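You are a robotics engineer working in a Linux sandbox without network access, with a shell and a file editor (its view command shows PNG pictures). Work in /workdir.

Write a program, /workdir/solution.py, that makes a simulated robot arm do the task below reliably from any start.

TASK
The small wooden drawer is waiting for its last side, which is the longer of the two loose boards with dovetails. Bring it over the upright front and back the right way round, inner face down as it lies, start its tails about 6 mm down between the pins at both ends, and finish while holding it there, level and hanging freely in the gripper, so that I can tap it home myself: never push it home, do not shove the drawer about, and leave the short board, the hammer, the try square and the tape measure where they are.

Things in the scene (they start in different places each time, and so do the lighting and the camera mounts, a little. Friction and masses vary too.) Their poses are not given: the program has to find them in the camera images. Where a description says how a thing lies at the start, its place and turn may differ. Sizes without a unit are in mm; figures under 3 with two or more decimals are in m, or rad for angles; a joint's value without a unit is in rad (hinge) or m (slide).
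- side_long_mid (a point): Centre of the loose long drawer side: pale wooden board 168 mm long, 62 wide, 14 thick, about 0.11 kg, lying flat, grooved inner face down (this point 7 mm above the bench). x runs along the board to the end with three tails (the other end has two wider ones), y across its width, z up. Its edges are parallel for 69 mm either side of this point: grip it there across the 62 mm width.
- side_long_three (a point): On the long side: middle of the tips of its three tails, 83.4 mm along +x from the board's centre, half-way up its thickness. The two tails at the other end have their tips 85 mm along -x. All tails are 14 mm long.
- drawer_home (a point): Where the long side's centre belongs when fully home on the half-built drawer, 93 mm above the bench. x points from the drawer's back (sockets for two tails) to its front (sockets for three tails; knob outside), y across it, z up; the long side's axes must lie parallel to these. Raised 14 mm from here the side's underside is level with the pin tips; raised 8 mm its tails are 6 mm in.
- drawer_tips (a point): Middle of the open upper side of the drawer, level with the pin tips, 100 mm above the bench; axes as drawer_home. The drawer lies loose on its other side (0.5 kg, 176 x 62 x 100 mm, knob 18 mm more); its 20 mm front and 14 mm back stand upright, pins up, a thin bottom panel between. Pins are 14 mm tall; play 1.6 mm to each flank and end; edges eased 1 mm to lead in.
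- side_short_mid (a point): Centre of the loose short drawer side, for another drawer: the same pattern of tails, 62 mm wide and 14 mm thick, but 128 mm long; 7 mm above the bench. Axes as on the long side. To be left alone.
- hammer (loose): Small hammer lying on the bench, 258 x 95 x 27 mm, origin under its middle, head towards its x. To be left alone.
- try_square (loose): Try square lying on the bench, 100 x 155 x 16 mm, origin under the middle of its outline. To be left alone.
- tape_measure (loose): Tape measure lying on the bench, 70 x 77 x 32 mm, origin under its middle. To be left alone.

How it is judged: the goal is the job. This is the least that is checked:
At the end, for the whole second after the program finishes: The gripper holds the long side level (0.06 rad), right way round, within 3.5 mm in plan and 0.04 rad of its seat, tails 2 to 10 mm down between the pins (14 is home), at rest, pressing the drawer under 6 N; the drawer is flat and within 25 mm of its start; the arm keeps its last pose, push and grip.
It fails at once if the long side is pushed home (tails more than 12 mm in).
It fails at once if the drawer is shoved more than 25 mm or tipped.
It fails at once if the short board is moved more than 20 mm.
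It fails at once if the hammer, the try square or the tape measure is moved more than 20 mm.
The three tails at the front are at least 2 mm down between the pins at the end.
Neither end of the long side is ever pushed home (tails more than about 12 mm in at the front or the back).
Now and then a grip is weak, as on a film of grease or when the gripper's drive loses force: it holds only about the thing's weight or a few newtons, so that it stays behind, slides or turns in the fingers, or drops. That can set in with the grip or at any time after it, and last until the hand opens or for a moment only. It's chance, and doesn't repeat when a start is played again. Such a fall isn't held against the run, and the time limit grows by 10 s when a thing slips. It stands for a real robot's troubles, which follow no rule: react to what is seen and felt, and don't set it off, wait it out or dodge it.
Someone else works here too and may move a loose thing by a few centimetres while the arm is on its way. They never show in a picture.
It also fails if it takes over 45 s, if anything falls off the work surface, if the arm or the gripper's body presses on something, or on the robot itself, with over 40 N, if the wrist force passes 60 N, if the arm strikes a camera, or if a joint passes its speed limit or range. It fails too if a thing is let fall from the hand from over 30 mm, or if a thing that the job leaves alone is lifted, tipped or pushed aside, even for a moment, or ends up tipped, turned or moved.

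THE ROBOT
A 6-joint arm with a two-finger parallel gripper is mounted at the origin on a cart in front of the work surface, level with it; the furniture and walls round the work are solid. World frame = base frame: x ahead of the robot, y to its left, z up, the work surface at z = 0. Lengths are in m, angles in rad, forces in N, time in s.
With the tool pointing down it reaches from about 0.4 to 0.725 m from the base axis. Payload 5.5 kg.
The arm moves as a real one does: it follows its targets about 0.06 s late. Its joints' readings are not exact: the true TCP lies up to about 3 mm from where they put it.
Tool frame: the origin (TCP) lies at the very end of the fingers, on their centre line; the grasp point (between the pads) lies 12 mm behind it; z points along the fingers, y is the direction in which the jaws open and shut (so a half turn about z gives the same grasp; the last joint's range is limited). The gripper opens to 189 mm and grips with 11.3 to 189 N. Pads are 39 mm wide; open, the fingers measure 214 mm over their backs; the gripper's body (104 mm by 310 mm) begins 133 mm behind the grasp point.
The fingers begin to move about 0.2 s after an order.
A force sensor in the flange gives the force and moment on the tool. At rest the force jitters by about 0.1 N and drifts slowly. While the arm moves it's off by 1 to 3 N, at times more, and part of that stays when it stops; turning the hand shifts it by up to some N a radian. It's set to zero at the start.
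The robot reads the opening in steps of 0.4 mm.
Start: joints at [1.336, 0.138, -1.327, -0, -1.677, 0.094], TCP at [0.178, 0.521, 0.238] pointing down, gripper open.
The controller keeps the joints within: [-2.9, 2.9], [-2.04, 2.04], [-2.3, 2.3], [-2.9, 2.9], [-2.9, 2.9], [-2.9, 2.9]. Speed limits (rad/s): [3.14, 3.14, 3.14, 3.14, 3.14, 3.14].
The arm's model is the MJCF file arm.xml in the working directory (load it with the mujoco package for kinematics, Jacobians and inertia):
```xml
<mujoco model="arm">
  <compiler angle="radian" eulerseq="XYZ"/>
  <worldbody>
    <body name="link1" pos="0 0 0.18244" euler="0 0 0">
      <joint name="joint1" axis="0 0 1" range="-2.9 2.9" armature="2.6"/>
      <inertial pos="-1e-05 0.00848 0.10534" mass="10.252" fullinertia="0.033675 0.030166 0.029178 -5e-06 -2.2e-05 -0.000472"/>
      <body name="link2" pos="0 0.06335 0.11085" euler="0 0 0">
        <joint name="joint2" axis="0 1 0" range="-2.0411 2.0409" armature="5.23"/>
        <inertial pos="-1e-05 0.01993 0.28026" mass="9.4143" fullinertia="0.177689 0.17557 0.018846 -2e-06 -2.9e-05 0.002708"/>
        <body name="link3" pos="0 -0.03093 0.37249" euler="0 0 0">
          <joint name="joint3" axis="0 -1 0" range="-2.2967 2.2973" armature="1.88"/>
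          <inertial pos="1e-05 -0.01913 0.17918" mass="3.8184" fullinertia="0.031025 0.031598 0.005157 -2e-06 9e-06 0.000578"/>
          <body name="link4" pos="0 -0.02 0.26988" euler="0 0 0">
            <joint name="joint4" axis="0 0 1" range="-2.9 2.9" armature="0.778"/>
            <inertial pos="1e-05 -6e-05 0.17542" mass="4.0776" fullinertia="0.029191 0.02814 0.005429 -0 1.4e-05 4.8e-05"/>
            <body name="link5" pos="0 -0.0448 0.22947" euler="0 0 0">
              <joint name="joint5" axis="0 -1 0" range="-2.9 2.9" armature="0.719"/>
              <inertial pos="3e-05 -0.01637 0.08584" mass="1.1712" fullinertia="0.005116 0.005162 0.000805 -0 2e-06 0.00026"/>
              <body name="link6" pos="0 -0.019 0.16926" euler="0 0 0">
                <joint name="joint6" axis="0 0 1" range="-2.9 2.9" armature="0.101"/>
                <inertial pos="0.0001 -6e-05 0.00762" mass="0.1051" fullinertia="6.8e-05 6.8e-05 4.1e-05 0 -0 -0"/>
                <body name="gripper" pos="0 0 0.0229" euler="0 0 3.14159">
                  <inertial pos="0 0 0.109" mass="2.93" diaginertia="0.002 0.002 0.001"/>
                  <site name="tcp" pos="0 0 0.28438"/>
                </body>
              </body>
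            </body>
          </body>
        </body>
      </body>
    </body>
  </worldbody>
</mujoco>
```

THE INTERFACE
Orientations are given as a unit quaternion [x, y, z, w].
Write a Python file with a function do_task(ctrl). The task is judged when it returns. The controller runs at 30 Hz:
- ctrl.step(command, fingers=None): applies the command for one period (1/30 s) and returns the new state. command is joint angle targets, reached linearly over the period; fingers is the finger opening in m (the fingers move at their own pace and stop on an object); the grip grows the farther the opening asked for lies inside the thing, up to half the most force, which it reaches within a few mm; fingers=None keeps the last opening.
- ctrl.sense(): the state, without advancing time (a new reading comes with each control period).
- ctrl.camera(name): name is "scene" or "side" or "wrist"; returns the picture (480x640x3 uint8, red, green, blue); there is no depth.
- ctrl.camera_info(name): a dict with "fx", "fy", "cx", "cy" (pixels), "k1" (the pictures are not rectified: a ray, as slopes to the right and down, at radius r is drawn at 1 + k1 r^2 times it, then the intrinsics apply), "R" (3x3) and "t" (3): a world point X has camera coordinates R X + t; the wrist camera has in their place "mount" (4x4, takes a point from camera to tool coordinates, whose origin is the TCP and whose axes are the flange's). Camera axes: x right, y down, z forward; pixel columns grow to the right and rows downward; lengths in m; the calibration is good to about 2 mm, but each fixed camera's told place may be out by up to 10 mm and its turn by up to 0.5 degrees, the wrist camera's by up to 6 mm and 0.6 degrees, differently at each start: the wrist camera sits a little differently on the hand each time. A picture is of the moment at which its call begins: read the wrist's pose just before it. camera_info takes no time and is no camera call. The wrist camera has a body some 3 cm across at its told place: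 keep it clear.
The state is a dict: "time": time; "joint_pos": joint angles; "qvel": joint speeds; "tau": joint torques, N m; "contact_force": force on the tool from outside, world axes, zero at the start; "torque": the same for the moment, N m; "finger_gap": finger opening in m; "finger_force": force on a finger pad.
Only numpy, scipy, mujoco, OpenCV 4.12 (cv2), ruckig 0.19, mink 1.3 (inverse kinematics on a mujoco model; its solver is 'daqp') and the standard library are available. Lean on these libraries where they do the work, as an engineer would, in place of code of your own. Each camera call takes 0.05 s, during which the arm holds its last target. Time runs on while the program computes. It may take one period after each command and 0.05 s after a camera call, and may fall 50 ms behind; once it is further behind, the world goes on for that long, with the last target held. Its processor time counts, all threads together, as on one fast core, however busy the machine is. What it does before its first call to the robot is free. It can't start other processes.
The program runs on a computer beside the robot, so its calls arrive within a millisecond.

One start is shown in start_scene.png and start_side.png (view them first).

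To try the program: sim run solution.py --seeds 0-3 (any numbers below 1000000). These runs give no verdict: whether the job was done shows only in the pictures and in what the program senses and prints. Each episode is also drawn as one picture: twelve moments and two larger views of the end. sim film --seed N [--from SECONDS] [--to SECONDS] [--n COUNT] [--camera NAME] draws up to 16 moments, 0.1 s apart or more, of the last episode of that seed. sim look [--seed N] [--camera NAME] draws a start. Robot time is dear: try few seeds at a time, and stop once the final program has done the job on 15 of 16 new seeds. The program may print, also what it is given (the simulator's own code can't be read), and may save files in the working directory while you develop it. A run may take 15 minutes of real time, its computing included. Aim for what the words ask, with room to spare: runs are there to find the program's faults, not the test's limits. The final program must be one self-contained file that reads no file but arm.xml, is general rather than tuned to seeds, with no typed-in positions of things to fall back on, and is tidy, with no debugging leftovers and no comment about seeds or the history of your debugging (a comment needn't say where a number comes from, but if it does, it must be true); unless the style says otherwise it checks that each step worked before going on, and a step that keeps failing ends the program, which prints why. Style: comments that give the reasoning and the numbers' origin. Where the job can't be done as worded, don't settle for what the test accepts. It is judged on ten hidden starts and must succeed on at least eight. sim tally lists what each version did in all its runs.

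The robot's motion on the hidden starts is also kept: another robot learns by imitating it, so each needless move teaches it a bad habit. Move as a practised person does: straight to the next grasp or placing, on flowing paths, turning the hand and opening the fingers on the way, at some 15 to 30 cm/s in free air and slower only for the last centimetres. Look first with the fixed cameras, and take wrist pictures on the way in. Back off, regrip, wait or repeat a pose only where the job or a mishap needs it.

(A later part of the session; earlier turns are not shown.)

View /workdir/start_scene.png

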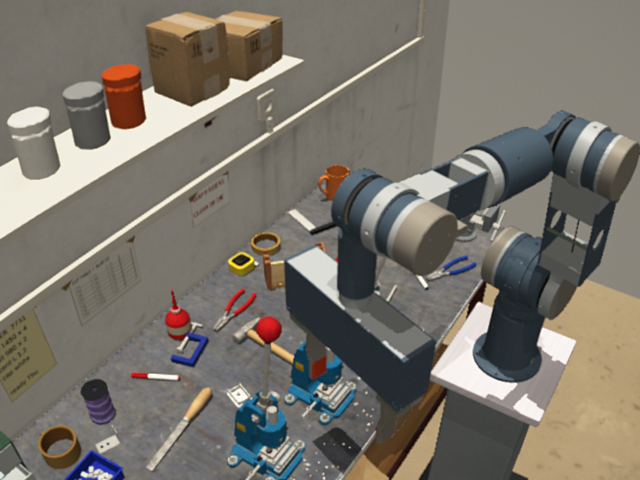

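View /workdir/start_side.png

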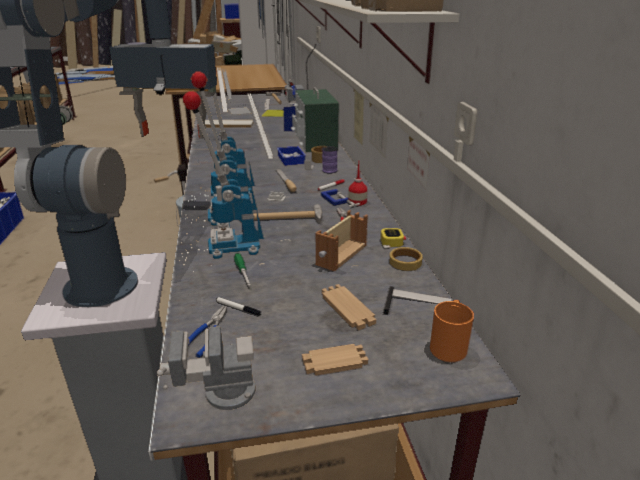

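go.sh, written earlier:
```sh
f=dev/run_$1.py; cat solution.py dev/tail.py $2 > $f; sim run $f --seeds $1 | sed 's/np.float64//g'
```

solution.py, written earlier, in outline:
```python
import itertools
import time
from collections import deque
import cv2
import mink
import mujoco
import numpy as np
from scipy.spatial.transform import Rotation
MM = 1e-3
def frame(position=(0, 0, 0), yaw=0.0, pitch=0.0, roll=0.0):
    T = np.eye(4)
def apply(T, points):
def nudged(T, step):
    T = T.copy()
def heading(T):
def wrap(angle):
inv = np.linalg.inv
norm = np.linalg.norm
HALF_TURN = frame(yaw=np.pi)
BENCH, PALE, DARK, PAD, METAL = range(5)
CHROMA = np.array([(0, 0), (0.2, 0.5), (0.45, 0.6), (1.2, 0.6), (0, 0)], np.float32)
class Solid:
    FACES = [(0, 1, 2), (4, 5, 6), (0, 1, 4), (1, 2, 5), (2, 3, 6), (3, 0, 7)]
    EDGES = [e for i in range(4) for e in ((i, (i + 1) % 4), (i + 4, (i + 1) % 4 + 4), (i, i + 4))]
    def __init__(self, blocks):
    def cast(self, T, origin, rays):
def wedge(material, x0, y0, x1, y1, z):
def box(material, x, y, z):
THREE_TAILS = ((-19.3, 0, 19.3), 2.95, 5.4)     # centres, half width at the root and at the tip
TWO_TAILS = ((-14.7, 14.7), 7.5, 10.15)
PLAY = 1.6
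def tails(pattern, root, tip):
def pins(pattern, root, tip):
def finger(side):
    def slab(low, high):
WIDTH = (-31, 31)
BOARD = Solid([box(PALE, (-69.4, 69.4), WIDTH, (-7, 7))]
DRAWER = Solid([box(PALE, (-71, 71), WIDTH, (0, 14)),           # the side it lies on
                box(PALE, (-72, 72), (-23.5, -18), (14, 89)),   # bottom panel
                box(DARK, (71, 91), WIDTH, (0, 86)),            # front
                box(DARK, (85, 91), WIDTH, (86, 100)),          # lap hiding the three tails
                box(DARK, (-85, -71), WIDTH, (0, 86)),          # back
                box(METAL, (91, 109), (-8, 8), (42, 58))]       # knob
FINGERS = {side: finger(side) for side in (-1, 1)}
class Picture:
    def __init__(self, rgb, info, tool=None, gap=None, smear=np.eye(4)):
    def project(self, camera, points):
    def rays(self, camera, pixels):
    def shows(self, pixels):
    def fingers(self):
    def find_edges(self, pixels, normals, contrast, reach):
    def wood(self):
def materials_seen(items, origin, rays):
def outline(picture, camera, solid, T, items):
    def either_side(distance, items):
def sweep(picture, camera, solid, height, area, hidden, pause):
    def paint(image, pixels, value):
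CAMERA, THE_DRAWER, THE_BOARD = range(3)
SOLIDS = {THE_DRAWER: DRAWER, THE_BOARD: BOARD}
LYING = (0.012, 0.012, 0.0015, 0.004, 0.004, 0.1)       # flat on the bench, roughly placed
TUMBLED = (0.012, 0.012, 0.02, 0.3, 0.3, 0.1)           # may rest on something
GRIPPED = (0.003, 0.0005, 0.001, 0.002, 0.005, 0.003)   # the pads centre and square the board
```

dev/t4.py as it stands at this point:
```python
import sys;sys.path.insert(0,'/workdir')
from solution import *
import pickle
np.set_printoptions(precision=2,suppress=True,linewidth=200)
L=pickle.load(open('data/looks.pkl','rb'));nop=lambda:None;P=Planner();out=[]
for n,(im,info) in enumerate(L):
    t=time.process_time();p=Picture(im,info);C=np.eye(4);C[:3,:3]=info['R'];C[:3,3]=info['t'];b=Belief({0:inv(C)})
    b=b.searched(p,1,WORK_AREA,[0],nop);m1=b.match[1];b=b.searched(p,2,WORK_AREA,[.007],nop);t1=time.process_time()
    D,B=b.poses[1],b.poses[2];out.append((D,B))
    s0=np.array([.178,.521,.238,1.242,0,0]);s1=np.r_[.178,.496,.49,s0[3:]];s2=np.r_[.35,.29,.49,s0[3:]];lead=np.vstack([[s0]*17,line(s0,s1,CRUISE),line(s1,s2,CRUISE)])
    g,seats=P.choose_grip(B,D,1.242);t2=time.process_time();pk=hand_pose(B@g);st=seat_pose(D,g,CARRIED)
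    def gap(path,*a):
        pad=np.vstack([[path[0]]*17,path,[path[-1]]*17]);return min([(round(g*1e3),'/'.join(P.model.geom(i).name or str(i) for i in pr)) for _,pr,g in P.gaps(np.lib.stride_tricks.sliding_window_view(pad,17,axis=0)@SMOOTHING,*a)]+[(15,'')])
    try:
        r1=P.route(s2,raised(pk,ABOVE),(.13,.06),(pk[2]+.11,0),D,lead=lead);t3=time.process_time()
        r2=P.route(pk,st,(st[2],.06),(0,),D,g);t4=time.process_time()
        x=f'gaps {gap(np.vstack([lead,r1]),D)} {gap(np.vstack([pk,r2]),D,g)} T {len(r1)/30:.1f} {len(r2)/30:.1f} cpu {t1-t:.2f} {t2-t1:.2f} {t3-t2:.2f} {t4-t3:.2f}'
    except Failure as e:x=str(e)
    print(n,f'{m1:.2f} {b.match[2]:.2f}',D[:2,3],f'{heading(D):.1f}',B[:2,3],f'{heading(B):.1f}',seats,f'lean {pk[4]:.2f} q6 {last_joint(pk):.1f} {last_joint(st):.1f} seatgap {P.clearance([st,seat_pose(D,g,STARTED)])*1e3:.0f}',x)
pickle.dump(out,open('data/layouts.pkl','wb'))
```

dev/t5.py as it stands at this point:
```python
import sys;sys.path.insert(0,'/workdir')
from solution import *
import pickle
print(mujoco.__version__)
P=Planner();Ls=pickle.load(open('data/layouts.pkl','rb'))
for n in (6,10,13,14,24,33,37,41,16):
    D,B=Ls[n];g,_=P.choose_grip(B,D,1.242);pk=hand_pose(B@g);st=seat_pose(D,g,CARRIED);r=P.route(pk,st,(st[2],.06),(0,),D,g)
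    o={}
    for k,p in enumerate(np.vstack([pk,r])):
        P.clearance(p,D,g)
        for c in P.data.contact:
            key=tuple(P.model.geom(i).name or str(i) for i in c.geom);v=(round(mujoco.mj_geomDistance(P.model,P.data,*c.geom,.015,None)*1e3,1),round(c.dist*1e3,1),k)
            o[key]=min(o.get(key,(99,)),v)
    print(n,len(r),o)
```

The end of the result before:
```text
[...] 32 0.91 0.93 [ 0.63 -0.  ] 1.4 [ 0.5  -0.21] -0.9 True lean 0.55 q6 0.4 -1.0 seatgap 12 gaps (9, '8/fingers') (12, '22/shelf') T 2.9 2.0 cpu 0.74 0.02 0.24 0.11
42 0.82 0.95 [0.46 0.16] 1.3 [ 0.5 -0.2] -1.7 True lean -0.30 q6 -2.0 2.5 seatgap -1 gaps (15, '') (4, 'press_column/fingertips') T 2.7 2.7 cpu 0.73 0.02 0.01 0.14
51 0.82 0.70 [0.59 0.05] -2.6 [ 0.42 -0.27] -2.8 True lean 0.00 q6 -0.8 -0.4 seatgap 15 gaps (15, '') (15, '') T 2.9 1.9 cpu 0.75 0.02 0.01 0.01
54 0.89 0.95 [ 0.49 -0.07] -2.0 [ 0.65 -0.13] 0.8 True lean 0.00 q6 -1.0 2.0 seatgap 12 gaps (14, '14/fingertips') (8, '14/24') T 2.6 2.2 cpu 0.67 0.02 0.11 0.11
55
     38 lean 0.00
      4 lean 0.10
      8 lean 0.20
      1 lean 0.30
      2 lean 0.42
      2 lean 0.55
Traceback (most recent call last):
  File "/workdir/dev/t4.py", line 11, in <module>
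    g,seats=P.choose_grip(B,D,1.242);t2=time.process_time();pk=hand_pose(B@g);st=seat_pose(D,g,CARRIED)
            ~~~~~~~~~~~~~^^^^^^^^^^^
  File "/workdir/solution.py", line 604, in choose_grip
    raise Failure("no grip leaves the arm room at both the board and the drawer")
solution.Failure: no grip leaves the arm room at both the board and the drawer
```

```bash
cd /workdir; python - <<'E'
s=open('dev/t4.py').read()
s=s.replace("    g,seats=P.choose_grip(B,D,1.242);t2=","    try:g,seats=P.choose_grip(B,D,1.242)\n    except Failure: print(n,m1,b.match[2],D[:2,3],heading(D),B[:2,3],heading(B),'NOGRIP');continue\n    t2=")
open('dev/t4.py','w').write(s)
E
python dev/t4.py > t4.txt; awk '{ if ($2<0.7 || $3<0.8 || $0 !~ /True/ || $0 !~ /gaps \(1[0-5].*\) \(1[0-5]/) print}' t4.txt | cut -c1-190 | tail -n +7
cat > dev/t5.py <<'E'
import sys;sys.path.insert(0,'/workdir')
from solution import *
import pickle
P=Planner();Ls=pickle.load(open('data/layouts.pkl','rb'));L=pickle.load(open('data/looks.pkl','rb'));O=[]
nm=lambda pr:'/'.join(P.model.geom(i).name or str(i) for i in pr)
for n in map(int,sys.argv[1:]):
    D,B=Ls[n];print(n);O.append(cv2.resize(L[n][0][150:420,180:480,::-1],None,fx=2,fy=2,interpolation=cv2.INTER_CUBIC))
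    for lean in P.LEANS:
        g=frame((-0.025*lean,0,-0.004+0.0195*abs(np.sin(lean))),pitch=lean);pk=hand_pose(B@g);se=seat_pose(D,g,STARTED)
        f=lambda it:sorted({(round(d*1e3),nm(pr)) for _,pr,d in it if d<.01})[:3]
        print(' ',lean,f(P.gaps([pk,raised(pk,.05)],D)),f(P.gaps([se,raised(se,.026)],shut=True)))
cv2.imwrite('m.png',np.hstack(O))
E
python dev/t5.py 22 55 42
```

View /workdir/m.png

```text
55 0.7238660288933351 0.929515488236572 [0.5  0.13] -0.022078796182758344 [ 0.44 -0.39] -1.7101699310632505 NOGRIP
71 0.84 0.98 [0.68 0.  ] -1.5 [ 0.49 -0.47] 3.1 True lean 0.55 q6 -0.5 -1.3 seatgap 14 gaps (6, '22/wall') (6, '22/wall') T 3.6 2.6 cpu 0.76 0.02 0.08 0.05
74 0.75 0.97 [0.66 0.05] -1.2 [ 0.64 -0.29] 1.5 True lean -0.42 q6 -2.1 1.7 seatgap 15 gaps (15, '') (8, 'mug/carriages') T 3.0 2.5 cpu 0.66 0.02 0.01 0.01
80 0.70 0.94 [0.5  0.18] 2.6 [ 0.59 -0.19] -2.5 True lean 0.00 q6 -0.9 1.0 seatgap 12 gaps (15, '') (6, 'press_column/24') T 2.6 1.8 cpu 0.76 0.02 0.09 0.04
93 0.66 0.93 [0.49 0.03] -1.5 [ 0.61 -0.33] 2.8 True lean 0.00 q6 -0.0 -1.4 seatgap 12 gaps (15, '') (15, '') T 3.2 2.0 cpu 0.75 0.01 0.01 0.01
22
  0 [] [(-13, '5/body'), (-10, '5/body'), (4, '5/carriages')]
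  0.1 [] [(-13, '5/body'), (-10, '5/body'), (4, '5/carriages')]
  -0.1 [] [(-13, '5/body'), (-9, '5/body'), (5, '5/carriages')]
  0.2 [] [(-13, '5/body'), (-10, '5/body'), (4, '5/carriages')]
  -0.2 [] [(-11, '5/body'), (-7, '5/body'), (6, '5/carriages')]
  0.3 [] [(-13, '5/body'), (-9, '5/body'), (4, '5/carriages')]
  -0.3 [] [(-2, '5/body'), (1, '5/body'), (9, '5/carriages')]
  0.42 [] [(-13, '5/body'), (-9, '5/body'), (5, '5/carriages')]
  -0.42 [(6, '22/wall')] []
  0.55 [] [(-12, '5/body'), (-7, '5/body'), (6, '5/carriages')]
  -0.55 [(-44, '22/wall'), (-22, '23/wall'), (8, '23/shelf')] []
55
  0 [(-4, 'anvil/fingers')] []
  0.1 [(-5, 'anvil/fingers')] []
  -0.1 [(-4, 'anvil/fingers')] []
  0.2 [(-6, 'anvil/fingers')] []
  -0.2 [(-4, 'anvil/fingers')] []
  0.3 [(-7, 'anvil/fingers')] [(-13, '22/shelf')]
  -0.3 [(-3, 'anvil/fingers')] []
  0.42 [(-8, 'anvil/fingers'), (2, 'vise/carriages')] [(-18, '22/shelf'), (-6, '23/shelf'), (4, 'bracket/22')]
  -0.42 [(-3, 'anvil/fingers')] []
  0.55 [(-9, 'anvil/fingers'), (-9, 'vise/carriages'), (3, 'vise/body')] [(-15, '23/shelf'), (-5, 'bracket/22'), (1, '22/shelf')]
  -0.55 [(-1, 'anvil/fingers')] [(-15, '8/flange'), (-4, '8/flange'), (-2, '5/flange')]
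42
  0 [] [(-12, '5/carriages'), (-11, '5/carriages'), (-10, '5/body')]
  0.1 [] [(-13, '5/body'), (-12, '5/body'), (-12, '5/carriages')]
  -0.1 [] [(-12, '5/carriages'), (-11, '5/carriages'), (-8, '5/body')]
  0.2 [] [(-4, '5/body'), (-2, '5/body'), (-2, '5/carriages')]
  -0.2 [] [(-12, '5/carriages'), (-11, '5/carriages'), (-8, '5/body')]
  0.3 [] [(4, 'press_column/fingertips'), (7, 'press_column/fingers'), (9, '5/body')]
  -0.3 [] [(-12, '5/carriages'), (-11, '5/carriages'), (-7, '5/body')]
  0.42 [] [(4, 'press_column/fingertips'), (7, 'press_column/fingers')]
  -0.42 [] [(-12, '5/carriages'), (-11, '5/body'), (-11, '5/carriages')]
  0.55 [] [(3, 'press_column/fingertips'), (4, 'press_column/fingertips'), (6, 'press_column/fingers')]
  -0.55 [] [(-12, '5/carriages'), (-8, '5/body'), (-5, '5/body')]
```

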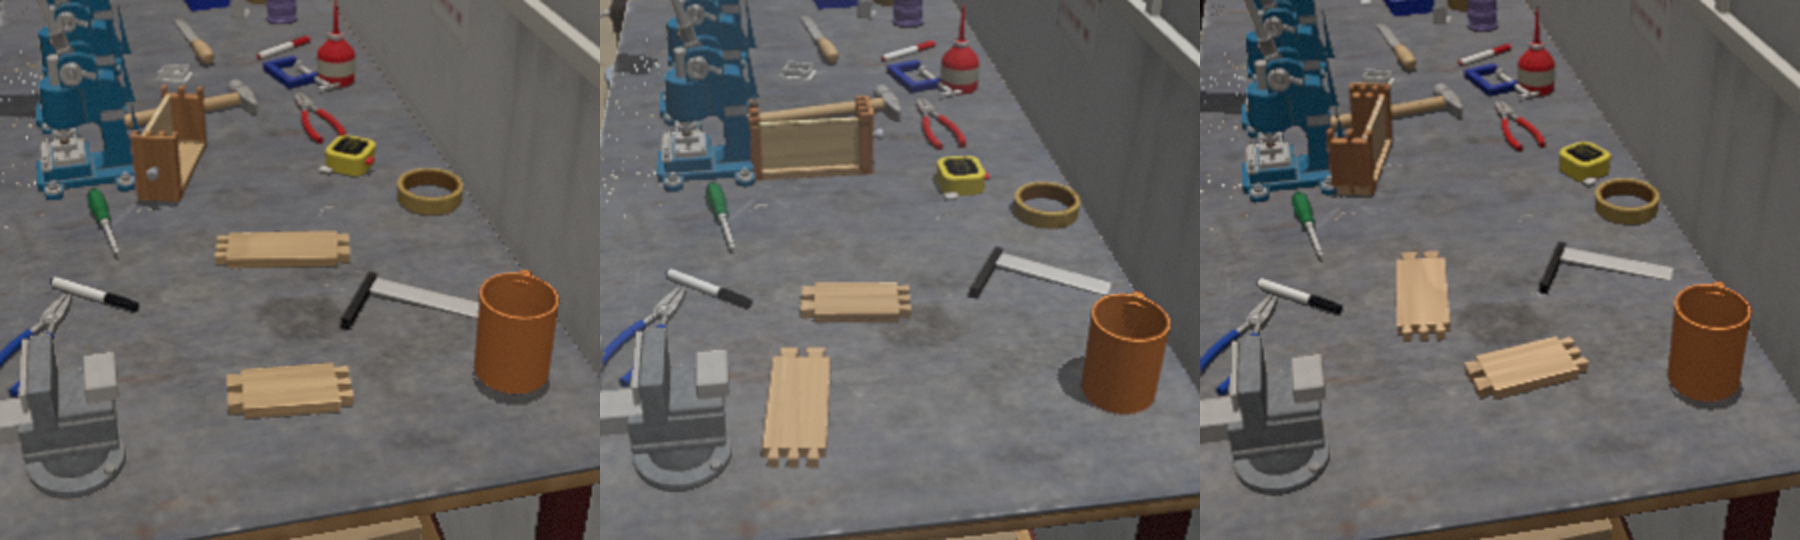

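```bash
cd /workdir; cat -n solution.py | sed -n 1,480p
```

```bash
cd /workdir; cat -n solution.py | sed -n 480,960p
```

```bash
cd /workdir; cat go.sh dev/tail.py dev/t4.py dev/t5.py dev/t6.py dev/h1.py dev/h2.py; sim tally
```

```text
     1	"""Start the long dovetailed side into the half-built drawer and hold it there.
     2	
     3	The side camera finds the drawer and the long board. On the way in, wrist pictures fit shape
     4	models of both to the picture's edges, first lying, then with the board in the hand. Paths are
     5	waypoints run through a smoothing filter, so they flow and can be corrected on the move.
     6	"""
     7	import itertools
     8	import time
     9	from collections import deque
    10	
    11	import cv2
    12	import mink
    13	import mujoco
    14	import numpy as np
    15	from scipy.spatial.transform import Rotation
    16	
    17	cv2.setNumThreads(1)
    18	MM = 1e-3
    19	
    20	# ---------------------------------------------------------------------- poses
    21	
    22	
    23	def frame(position=(0, 0, 0), yaw=0.0, pitch=0.0, roll=0.0):
    24	    T = np.eye(4)
    25	    T[:3, :3] = Rotation.from_euler("ZYX", (yaw, pitch, roll)).as_matrix()
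    26	    T[:3, 3] = position
    27	    return T
    28	
    29	
    30	def apply(T, points):
    31	    return points @ T[:3, :3].T + T[:3, 3]
    32	
    33	
    34	def nudged(T, step):
    35	    """T shifted by step[:3] and turned about its own origin by step[3:], in its parent's axes."""
    36	    T = T.copy()
    37	    T[:3, :3] = cv2.Rodrigues(step[3:])[0] @ T[:3, :3]
    38	    T[:3, 3] += step[:3]
    39	    return T
    40	
    41	
    42	def heading(T):
    43	    return np.arctan2(T[1, 0], T[0, 0])
    44	
    45	
    46	def wrap(angle):
    47	    return (angle + np.pi) % (2 * np.pi) - np.pi
    48	
    49	
    50	inv = np.linalg.inv
    51	norm = np.linalg.norm
    52	HALF_TURN = frame(yaw=np.pi)
    53	
    54	# --------------------------------------------------------------- shape models
    55	
    56	BENCH, PALE, DARK, PAD, METAL = range(5)
    57	# Chroma (ln red/green, ln green/blue) of each material, read from wrist pictures.
    58	# Unlike brightness, it hardly changes in the hand's hard shadow.
    59	CHROMA = np.array([(0, 0), (0.2, 0.5), (0.45, 0.6), (1.2, 0.6), (0, 0)], np.float32)
    60	
    61	
    62	class Solid:
    63	    """A union of convex blocks, each a material and 8 corners in mm (one face, then the opposite)."""
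    64	
    65	    FACES = [(0, 1, 2), (4, 5, 6), (0, 1, 4), (1, 2, 5), (2, 3, 6), (3, 0, 7)]
    66	    EDGES = [e for i in range(4) for e in ((i, (i + 1) % 4), (i + 4, (i + 1) % 4 + 4), (i, i + 4))]
    67	
    68	    def __init__(self, blocks):
    69	        self.material = np.array([m for m, _ in blocks])
    70	        self.corners = np.array([c for _, c in blocks]) * MM
    71	        self.centres = self.corners.mean(1)
    72	        a, b, c = (self.corners[:, i] for i in np.transpose(self.FACES))
    73	        normals = np.cross(b - a, c - a)
    74	        normals *= np.sign((normals * (a - self.centres[:, None])).sum(2, keepdims=True))
    75	        self.normals = normals.transpose(1, 0, 2).reshape(-1, 3)
    76	        self.offsets = (normals * a).sum(2).T.ravel()
    77	        points, tangents = [], []
    78	        for corners in self.corners[self.material != METAL]:
    79	            for p, q in corners[self.EDGES]:
    80	                length = norm(q - p)
    81	                count = int(np.ceil(length / (2 * MM if length < 30 * MM else 4 * MM)))
    82	                points += [p + (q - p) * (i + 0.5) / count for i in range(count)]
    83	                tangents += [(q - p) / length] * count
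    84	        self.points, self.tangents = np.array(points), np.array(tangents)
    85	
    86	    def cast(self, T, origin, rays):
    87	        """Distance and material of the first hit of each world ray, the solid standing at T."""
    88	        normals = self.normals @ T[:3, :3].T
    89	        room = (self.offsets - normals @ (origin - T[:3, 3])).astype(np.float32)
    90	        rate = normals.astype(np.float32) @ rays.T.astype(np.float32) + np.float32(1e-30)
    91	        reach = (room[:, None] / rate).reshape(6, len(self.material), len(rays))
    92	        leaving = (rate > 0).reshape(reach.shape)
    93	        enter = np.where(leaving, 0, reach).max(0)
    94	        enter[enter >= np.where(leaving, reach, np.inf).min(0)] = np.inf
    95	        return enter.min(0), self.material[enter.argmin(0)]
    96	
    97	
    98	def wedge(material, x0, y0, x1, y1, z):
    99	    """An upright block spanning y0 = (from, to) at x0 and y1 at x1."""
   100	    outline = [(x0, y0[0]), (x0, y0[1]), (x1, y1[1]), (x1, y1[0])]
   101	    return material, [(x, y, h) for h in z for x, y in outline]
   102	
   103	
   104	def box(material, x, y, z):
   105	    return wedge(material, x[0], y, x[1], y, z)
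   106	
   107	
   108	# Overall sizes are the task's; tails, pins, panel and fingers were measured in wrist pictures.
   109	THREE_TAILS = ((-19.3, 0, 19.3), 2.95, 5.4)     # centres, half width at the root and at the tip
   110	TWO_TAILS = ((-14.7, 14.7), 7.5, 10.15)
   111	PLAY = 1.6
   112	
   113	
   114	def tails(pattern, root, tip):
   115	    centres, narrow, wide = pattern
   116	    return [wedge(PALE, root, (c - narrow, c + narrow), tip, (c - wide, c + wide), (-7, 7))
   117	            for c in centres]
   118	
   119	
   120	def pins(pattern, root, tip):
   121	    """What is left of an end's top 14 mm once the tails and their play are cut out."""
   122	    centres, narrow, wide = pattern
   123	    spans = [np.r_[-31, np.add.outer(centres, (-half - PLAY, half + PLAY)).ravel(), 31].reshape(-1, 2)
   124	             for half in (narrow + 0.3, wide + 0.3)]
   125	    return [wedge(DARK, root, a, tip, b, (86, 100)) for a, b in zip(*spans)]
   126	
   127	
   128	def finger(side):
   129	    """One finger in tool axes, its pad's face at y = 0."""
   130	    def slab(low, high):
   131	        return METAL, [(x, side * y, z) for z, inner, outer in (low, high)
   132	                       for x, y in ((-20, inner), (-20, outer), (20, outer), (20, inner))]
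   133	    return Solid([box(PAD, (-18, 18), (0, side * 3), (-46, 0)),
   134	                  slab((0, 3, 13), (-47, 3, 17)), slab((-47, 3, 17), (-85, 12, 31)),
   135	                  slab((-85, 12, 31), (-135, 10, 31)),
   136	                  box(METAL, (-50, 28), (side * 12, side * 100), (-165, -125)),
   137	                  box(METAL, (-40, 39), (-200, 200), (-270, -165))])        # the gripper's body
   138	
   139	
   140	WIDTH = (-31, 31)
   141	BOARD = Solid([box(PALE, (-69.4, 69.4), WIDTH, (-7, 7))]
   142	              + tails(THREE_TAILS, 69.4, 83.4) + tails(TWO_TAILS, -69.4, -85))
   143	# The drawer's origin is on the bench, under drawer_home.
   144	DRAWER = Solid([box(PALE, (-71, 71), WIDTH, (0, 14)),           # the side it lies on
   145	                box(PALE, (-72, 72), (-23.5, -18), (14, 89)),   # bottom panel
   146	                box(DARK, (71, 91), WIDTH, (0, 86)),            # front
   147	                box(DARK, (85, 91), WIDTH, (86, 100)),          # lap hiding the three tails
   148	                box(DARK, (-85, -71), WIDTH, (0, 86)),          # back
   149	                box(METAL, (91, 109), (-8, 8), (42, 58))]       # knob
   150	               + pins(THREE_TAILS, 71, 85) + pins(TWO_TAILS, -71, -85))
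   151	FINGERS = {side: finger(side) for side in (-1, 1)}
   152	
   153	# --------------------------------------------------------------------- vision
   154	
   155	
   156	class Picture:
   157	    """One picture with its lens model. For a fixed camera `tool` is the identity.
   158	
   159	    `smear` is the tool's motion, in world axes, during the exposure."""
   160	
   161	    def __init__(self, rgb, info, tool=None, gap=None, smear=np.eye(4)):
   162	        self.focal = np.array([info["fx"], info["fy"]])
   163	        self.centre = np.array([info["cx"], info["cy"]])
   164	        self.k1 = info["k1"]
   165	        self.on_wrist = tool is not None
   166	        self.tool = tool if self.on_wrist else np.eye(4)
   167	        self.gap, self.smear = gap, smear
   168	        # The offset of 8 grey levels keeps noise in dark places from passing for colour.
   169	        r, g, b = cv2.split(cv2.log(rgb.astype(np.float32) + 8))
   170	        self.chroma = cv2.GaussianBlur(cv2.merge([r - g, g - b]), (3, 3), 0.6)
   171	
   172	    def project(self, camera, points):
   173	        local = (points - camera[:3, 3]) @ camera[:3, :3]
   174	        slope = local[..., :2] / np.maximum(local[..., 2:], 0.01)
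   175	        radius2 = np.minimum((slope ** 2).sum(-1, keepdims=True), 1.0)
   176	        return slope * (1 + self.k1 * radius2) * self.focal + self.centre
   177	
   178	    def rays(self, camera, pixels):
   179	        drawn = slope = (pixels - self.centre) / self.focal
   180	        for _ in range(6):
   181	            slope = drawn / (1 + self.k1 * (slope ** 2).sum(-1, keepdims=True))
   182	        return slope @ camera[:3, :2].T + camera[:3, 2]
   183	
   184	    def shows(self, pixels):
   185	        return ((pixels > 4) & (pixels < (635, 475))).all(-1)
   186	
   187	    def fingers(self):
   188	        return [(solid, self.tool @ frame((0, side * self.gap / 2, 0)))
   189	                for side, solid in FINGERS.items() if self.on_wrist]
   190	
   191	    def find_edges(self, pixels, normals, contrast, reach):
   192	        """Offset along each normal of the expected chroma step; NaN where there is none."""
   193	        steps = np.arange(-reach - 1.5, reach + 1.6, 0.5)
   194	        grid = (pixels[:, None] + steps[:, None] * normals[:, None]).astype(np.float32)
   195	        strip = cv2.remap(self.chroma, grid, None, cv2.INTER_LINEAR, borderMode=cv2.BORDER_REPLICATE)
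   196	        size = norm(contrast, axis=1, keepdims=True)
   197	        profile = np.einsum("nkc,nc->nk", strip, contrast / size)
   198	        rise = profile[:, 4:] - profile[:, :-4]
   199	        steps = steps[3:-3]
   200	        before, here, after = rise[:, :-2], rise[:, 1:-1], rise[:, 2:]
   201	        peak = (here > before) & (here >= after) & (here > 0.15 * size)
   202	        best = (peak * np.minimum(here, size) * (1 - 0.6 * abs(steps) / reach)).argmax(1)
   203	        at = np.arange(len(best)), best
   204	        bend = np.minimum(before[at] - 2 * here[at] + after[at], -1e-9)
   205	        return np.where(peak[at], steps[best] + 0.25 * (before[at] - after[at]) / bend, np.nan)
   206	
   207	    def wood(self):
   208	        """Per pixel: how much it looks like wood at all, and like the dark wood, each 0 to 1."""
   209	        sample = self.chroma[::8, ::8].reshape(-1, 2)
   210	        grey = sample[abs(sample).sum(1) < 0.3]
   211	        warm, yellow = cv2.split(self.chroma - (np.median(grey, axis=0) if len(grey) else 0))
   212	        # The gates shut out the red, yellow and blue tools.
   213	        wood = (np.clip((warm + yellow - 0.12) / 0.15, 0, 1) * (yellow > 0.4 * warm)
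   214	                * (yellow < 1.1) * (warm > -0.03)).astype(np.float32)
   215	        return wood, wood * np.clip((warm - 0.15) / 0.2, 0, 1).astype(np.float32)
   216	
   217	
   218	def materials_seen(items, origin, rays):
   219	    nearest, seen = np.full(len(rays), np.inf), np.full(len(rays), BENCH)
   220	    for solid, T in items:
   221	        distance, material = solid.cast(T, origin, rays)
   222	        seen = np.where(distance < nearest, material, seen)
   223	        nearest = np.minimum(distance, nearest)
   224	    return seen, nearest
   225	
   226	
   227	def outline(picture, camera, solid, T, items):
   228	    """The solid's edge points at which the picture should change from one material to another.
   229	
   230	    Returns their indices, their normals in the picture and the chroma step across them."""
   231	    points = apply(T, solid.points)
   232	    pixels = picture.project(camera, points)
   233	    along = picture.project(camera, points + solid.tangents @ T[:3, :3].T * 1e-4) - pixels
   234	    normals = along[:, ::-1] * (1, -1) / (norm(along, axis=1, keepdims=True) + 1e-12)
   235	    index = np.flatnonzero(picture.shows(pixels))
   236	
   237	    def either_side(distance, items):
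   238	        shifted = [pixels[index] + sign * distance * normals[index] for sign in (-1, 1)]
   239	        seen, _ = materials_seen(items, camera[:3, 3], picture.rays(camera, np.vstack(shifted)))
   240	        return seen.reshape(2, -1)
   241	
   242	    # Most points lie inside the solid's own image, so sift them on it alone first.
   243	    index = index[np.not_equal(*either_side(0.05, [(solid, T)]))]
   244	    close, wide = either_side(0.05, items), either_side(1.5, items)
   245	    if PAD in solid.material:
   246	        usable = (close == PAD).sum(0) == 1
   247	    else:
   248	        usable = (close[0] != close[1]) & (close < PAD).all(0)
   249	        rays = picture.rays(camera, pixels[index])
   250	        depth = (points[index] - camera[:3, 3]) @ camera[:3, 2]
   251	        others = [item for item in items if item[0] is not solid]
   252	        usable &= materials_seen(others, camera[:3, 3], rays)[1] > depth
   253	    usable &= (close == wide).all(0)
   254	    index, close = index[usable], close[:, usable]
   255	    return index, normals[index], CHROMA[close[1]] - CHROMA[close[0]]
   256	
   257	
   258	def sweep(picture, camera, solid, height, area, hidden, pause):
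   259	    """The best few upright poses of a solid in area = (x0, x1, y0, y1), as (score, pose).
   260	
   261	    A drawing of the solid is slid over the picture at every 10 degrees of turn. What the
   262	    `hidden` items cover counts neither for nor against it."""
   263	    middle = np.array([np.mean(area[:2]), np.mean(area[2:]), height])
   264	    distance = max((middle - camera[:3, 3]) @ camera[:3, 2], 0.15)
   265	    scale = min(1.0, distance / picture.focal[0] / (3 * MM))       # about 3 mm a pixel
   266	    half = 52
   267	
   268	    def paint(image, pixels, value):
   269	        cv2.fillConvexPoly(image, cv2.convexHull(np.round(pixels * 16).astype(np.int32)), value, shift=4)
   270	
   271	    wood, dark = picture.wood()
   272	    wood -= 0.35
   273	    for other, T in hidden:
   274	        for pixels in picture.project(camera, apply(T, other.corners)):
   275	            paint(wood, pixels, 0)
   276	            paint(dark, pixels, 0)
   277	    maps = [cv2.resize(m, None, fx=scale, fy=scale, interpolation=cv2.INTER_AREA) for m in (wood, dark)]
   278	    rim = picture.project(camera, np.array([(x, y, height) for x in area[:2] for y in area[2:]])) * scale
   279	    size = np.array(maps[0].shape[::-1])
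   280	    low = np.clip(rim.min(0), 0, size - 2).astype(int)
   281	    high = np.clip(rim.max(0), low + 1, size - 1).astype(int)
   282	    wood, dark = (np.pad(m, half)[low[1]:high[1] + 2 * half + 1, low[0]:high[0] + 2 * half + 1] for m in maps)
   283	    pixels = np.stack(np.meshgrid(np.arange(low[0], high[0] + 1), np.arange(low[1], high[1] + 1)), -1)
   284	    rays = picture.rays(camera, (pixels + 0.5) / scale - 0.5)
   285	    places = camera[:3, 3] + rays * (height - camera[2, 3]) / rays[..., 2:]
   286	    inside = ((places[..., :2] >= area[::2]) & (places[..., :2] <= area[1::2])).all(-1)
   287	    found = []
   288	    for yaw in np.arange(0, np.pi if solid is BOARD else 2 * np.pi, np.pi / 18):
   289	        pause()
   290	        T = frame(middle, yaw)
   291	        corners = picture.project(camera, apply(T, solid.corners)) - picture.project(camera, middle)
   292	        drawing = np.zeros((2 * half + 1,) * 2, np.uint8)
   293	        far_first = np.argsort(-norm(apply(T, solid.centres[1:]) - camera[:3, 3], axis=1))
   294	        for i in np.r_[0, 1 + far_first]:
   295	            paint(drawing, corners[i] * scale + half, int(solid.material[i]))
   296	        pale, brown = (drawing == PALE).astype(np.float32), (drawing == DARK).astype(np.float32)
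   297	        body = pale + brown
   298	        ring = cv2.dilate(body, np.ones((7, 7))) - body
   299	        shape = body / max(body.sum(), 1) - 0.5 * ring / max(ring.sum(), 1)
   300	        score = cv2.matchTemplate(wood, shape, cv2.TM_CCORR)
   301	        if brown.any():
   302	            tint = brown / brown.sum() - pale / max(pale.sum(), 1)
   303	            score += 0.7 * cv2.matchTemplate(dark, tint, cv2.TM_CCORR)
   304	        score[~inside] = -1
   305	        at = np.unravel_index(score.argmax(), score.shape)
   306	        found.append((score[at], frame(places[at], yaw)))
   307	    chosen = []
   308	    for score, T in sorted(found, key=lambda f: -f[0]):
   309	        if score > 0 and all(norm(T[:3, 3] - U[:3, 3]) > 0.03 or abs(np.sin(heading(T) - heading(U))) > 0.25
   310	                             for _, U in chosen):
   311	            chosen.append((score, T))
   312	    return chosen[:2]
   313	
   314	
   315	CAMERA, THE_DRAWER, THE_BOARD = range(3)
   316	SOLIDS = {THE_DRAWER: DRAWER, THE_BOARD: BOARD}
   317	# Uncertainties as x, y, z (m) and turns about them (rad).
   318	LYING = (0.012, 0.012, 0.0015, 0.004, 0.004, 0.1)       # flat on the bench, roughly placed
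   319	TUMBLED = (0.012, 0.012, 0.02, 0.3, 0.3, 0.1)           # may rest on something
   320	GRIPPED = (0.003, 0.0005, 0.001, 0.002, 0.005, 0.003)   # the pads centre and square the board
   321	NEAR, WIDE = (7, 5, 3, 3), (20, 12, 8, 5, 3, 3)         # edge search distances, pixels
   322	GOOD_MATCH = 0.6        # true fits mostly score 0.8 to 0.95, one end for end about 0.4 to 0.6
   323	
   324	
   325	class Belief:
   326	    """Kalman estimate of the camera's mount and the poses of the drawer and the board.
   327	
   328	    Fitting all three to the same pictures gives the board's place relative to the drawer far
   329	    better than the camera's mount or the arm's own position are known. The board's pose is in
   330	    world axes while it lies and in tool axes while it is held."""
   331	
   332	    def __init__(self, poses, covariance=None, held=False):
   333	        self.poses = dict(poses)
   334	        self.covariance = np.eye(18) * 1e-12 if covariance is None else covariance.copy()
   335	        self.held = held
   336	        self.match = {}
   337	
   338	    def copy(self):
   339	        return Belief(self.poses, self.covariance, self.held)
   340	
   341	    def reset(self, part, T, sigmas):
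   342	        block = slice(6 * part, 6 * part + 6)
   343	        self.poses[part] = T
   344	        self.covariance[block] = self.covariance[:, block] = 0
   345	        self.loosen(part, sigmas)
   346	
   347	    def loosen(self, part, sigmas):
   348	        block = slice(6 * part, 6 * part + 6)
   349	        self.covariance[block, block] += np.diag(np.square(sigmas))
   350	
   351	    def parent(self, part, picture):
   352	        return picture.tool if part == CAMERA or (part == THE_BOARD and self.held) else np.eye(4)
   353	
   354	    def world(self, part, picture):
   355	        return self.parent(part, picture) @ self.poses[part]
   356	
   357	    def fitted(self, picture, parts, reaches, pause):
   358	        """A new belief with the parts' outlines drawn onto the picture's edges.
   359	
   360	        `reaches` are the search distances in pixels, round by round. With no parts the pads are
   361	        fitted instead, which tells about the mount alone. The result's `match` holds, for each
   362	        part enough of which is in view, the share of its outline that lies on an edge."""
   363	        new, step = self.copy(), np.zeros(18)
   364	        prior = inv(self.covariance)
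   365	        fingers = picture.fingers()
   366	        for turn, reach in enumerate(reaches):
   367	            camera = new.world(CAMERA, picture)
   368	            things = {p: (SOLIDS[p], new.world(p, picture)) for p in SOLIDS if p in new.poses}
   369	            subjects = [(p, *things[p]) for p in parts] or [(None, *f) for f in fingers]
   370	            if turn % 2 == 0:
   371	                items = list(things.values()) + fingers
   372	                outlines = [outline(picture, camera, solid, T, items) for _, solid, T in subjects]
   373	            rows, misses, blurs, owners = [], [], [], []
   374	            for (part, solid, T), (index, normals, contrast) in zip(subjects, outlines):
   375	                if len(index) == 0:
   376	                    continue
   377	                points = apply(T, solid.points[index])
   378	                pixels = picture.project(camera, points)
   379	                moved = picture.project(camera, points[:, None] + 1e-5 * np.eye(3))
   380	                pull = np.einsum("nkc,nc->nk", moved - pixels[:, None], normals) / 1e-5
   381	                row = np.zeros((len(index), 3, 2, 3))
   382	                for who, origin, sign in ((CAMERA, camera[:3, 3], -1), (part, T[:3, 3], 1)):
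   383	                    if who is not None:
   384	                        twist = np.stack([pull, np.cross(points - origin, pull)], 1)
   385	                        row[:, who] = sign * twist @ new.parent(who, picture)[:3, :3]
   386	                rows.append(row.reshape(-1, 18))
   387	                misses.append(picture.find_edges(pixels, normals, contrast, reach))
   388	                riding = part is None or (part == THE_BOARD and self.held)
   389	                blurs.append((pull * (apply(picture.smear, points) - points)).sum(1) * (not riding))
   390	                owners.append((part, abs(solid.points[index, 0]) > 69 * MM))
   391	            if not rows:
   392	                return new
   393	            jacobian, miss, blur = np.vstack(rows), np.concatenate(misses), np.concatenate(blurs)
   394	            found, miss = ~np.isnan(miss), np.nan_to_num(miss)
   395	            change = np.zeros(18)
   396	            for tolerance in (reach / 2, reach / 3, reach / 4, reach / 4):
   397	                # Neighbouring points share their errors, so each counts as only good to 1.5
   398	                # pixels, and as worse where motion has blurred its edge.
   399	                weight = found / (1 + ((miss - jacobian @ change) / tolerance) ** 2) / (1.5 ** 2 + 2 * blur ** 2)
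   400	                information = prior + (jacobian.T * weight) @ jacobian
   401	                change = np.linalg.solve(information, jacobian.T @ (weight * miss) - prior @ step)
   402	            step += change
   403	            new.poses = {p: nudged(T, step[6 * p:6 * p + 6]) for p, T in self.poses.items()}
   404	            pause()
   405	        new.covariance = inv(information)
   406	        on_edge = found * np.exp(-0.5 * (miss - jacobian @ change) ** 2 / (1 + (blur / 3) ** 2))
   407	        for (part, at_ends), hit in zip(owners, np.split(on_edge, np.cumsum([len(m) for m in misses]))):
   408	            # The long edges fit a thing that is shifted lengthwise or end for end: trust the ends.
   409	            if part is None or at_ends.sum() >= 25:
   410	                new.match[part] = hit.mean() if part is None else min(hit[at_ends].mean(), hit.mean())
   411	        return new
   412	
   413	    def searched(self, picture, part, area, heights, pause, facing=None):
   414	        """The belief with `part` found afresh in the area, whichever way round fits better,
   415	        unless it is known to face roughly along the heading `facing`."""
   416	        camera = self.world(CAMERA, picture)
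   417	        hidden = picture.fingers()
   418	        if part == THE_DRAWER and self.held:
   419	            hidden.append((BOARD, self.world(THE_BOARD, picture)))
   420	        best, best_score = self.copy(), -np.inf
   421	        # A drawing fits only while the perspective is much the same, so long areas go in bands.
   422	        bands = np.linspace(area[2], area[3], int(np.ceil((area[3] - area[2]) / 0.25)) + 1)
   423	        guesses = []
   424	        for height, band in itertools.product(heights, zip(bands, bands[1:])):
   425	            # The drawer's pale panel can pass for a board lying on the bench.
   426	            drawer = [(DRAWER, self.poses[THE_DRAWER])] if part == THE_BOARD and height < 0.05 else []
   427	            guesses += sweep(picture, camera, SOLIDS[part], height, (*area[:2], *band), hidden + drawer, pause)
   428	        for fill, guess in sorted(guesses, key=lambda g: -g[0])[:3]:
   429	            for reaches in (WIDE if picture.on_wrist else WIDE[2:], NEAR):
   430	                trial = self.copy()
   431	                trial.reset(part, guess, LYING)
   432	                trial = trial.fitted(picture, [part], reaches, pause)
   433	                score = 2 * fill + trial.match.get(part, 0)
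   434	                if score > best_score and (facing is None or np.cos(heading(guess) - facing) > 0):
   435	                    best, best_score = trial, score
   436	                guess = trial.poses[part] @ HALF_TURN
   437	        return best
   438	
   439	
   440	# ------------------------------------------------------------------- planning
   441	# A hand pose is (x, y, z, yaw, pitch, roll) of the TCP, with no pitch or roll when it points down.
   442	
   443	PERIOD = 1 / 30
   444	FLIP = frame(roll=np.pi)        # between a hand pose's axes (z up) and the tool's (z down)
   445	SMOOTHING = np.hanning(19)[1:-1] / np.hanning(19).sum()     # blends each corner over 0.57 s
   446	CRUISE, TURN_RATE = 0.28, 1.7   # m/s, rad/s
   447	WRIST_HEIGHT = 0.4765           # joint 5's axis above the TCP, from arm.xml
   448	LAST_JOINT = 2.83               # the most that is planned for a joint that ends at 2.9 rad
   449	MARGIN = 0.012                  # wanted gap to the furniture, which is known to about 5 mm
   450	TOUCHING = -0.002               # the shapes below are drawn about this much too large
   451	BOARD_WIDTH = 0.062
   452	OPEN, SHUT = BOARD_WIDTH + 0.012, BOARD_WIDTH - 0.012       # barely open: things lie close by
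   453	HOME = 0.093                    # the board's centre when fully home
   454	STARTED, READY, CARRIED = 0.008, 0.019, 0.034       # raised from home: 6 mm in, 5 and 20 mm clear
   455	
   456	# The workshop's fixed furniture, triangulated from the cameras, and the moving parts as simple
   457	# shapes. Over a far drawer the arm's wrist rides just at the height of the wall shelf.
   458	WORKSHOP = """
   459	<mujoco>
   460	  <default>
   461	    <geom type="box" contype="0" conaffinity="1" margin="0.015"/>
   462	    <default class="rod"><geom type="capsule" size="0.012"/></default>
   463	    <default class="knob"><geom type="sphere" size="0.025"/></default>
   464	    <default class="moving"><geom contype="1" conaffinity="0"/></default>
   465	  </default>
   466	  <worldbody>
   467	    <geom name="wall" pos="0.95 0 0.5" size="0.1 1 0.5"/>
   468	    <geom name="shelf" pos="0.777 0.54 0.816" size="0.11 0.6 0.2"/>
   469	    <geom name="bracket" class="rod" fromto="0.705 0.07 0.612 0.86 0.07 0.48"/>
   470	    <geom name="press" pos="0.335 0.16 0.095" size="0.042 0.035 0.095"/>
   471	    <geom name="press_column" pos="0.388 0.16 0.07" size="0.015 0.028 0.07"/>
   472	    <geom class="rod" fromto="0.345 0.157 0.17 0.28 0.159 0.422"/>
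   473	    <geom class="rod" fromto="0.345 0.372 0.17 0.287 0.374 0.44"/>
   474	    <geom class="rod" fromto="0.345 0.587 0.17 0.318 0.587 0.415"/>
   475	    <geom class="knob" pos="0.28 0.159 0.422"/>
   476	    <geom class="knob" pos="0.287 0.374 0.44"/>
   477	    <geom class="knob" pos="0.318 0.587 0.415"/>
   478	    <geom name="vise" pos="0.255 -0.42 0.053" size="0.065 0.053 0.053"/>
   479	    <geom name="anvil" pos="0.345 -0.413 0.043" size="0.03 0.03 0.043"/>
   480	    <geom name="mug" type="cylinder" pos="0.79 -0.4 0.05" size="0.043 0.05"/>
```

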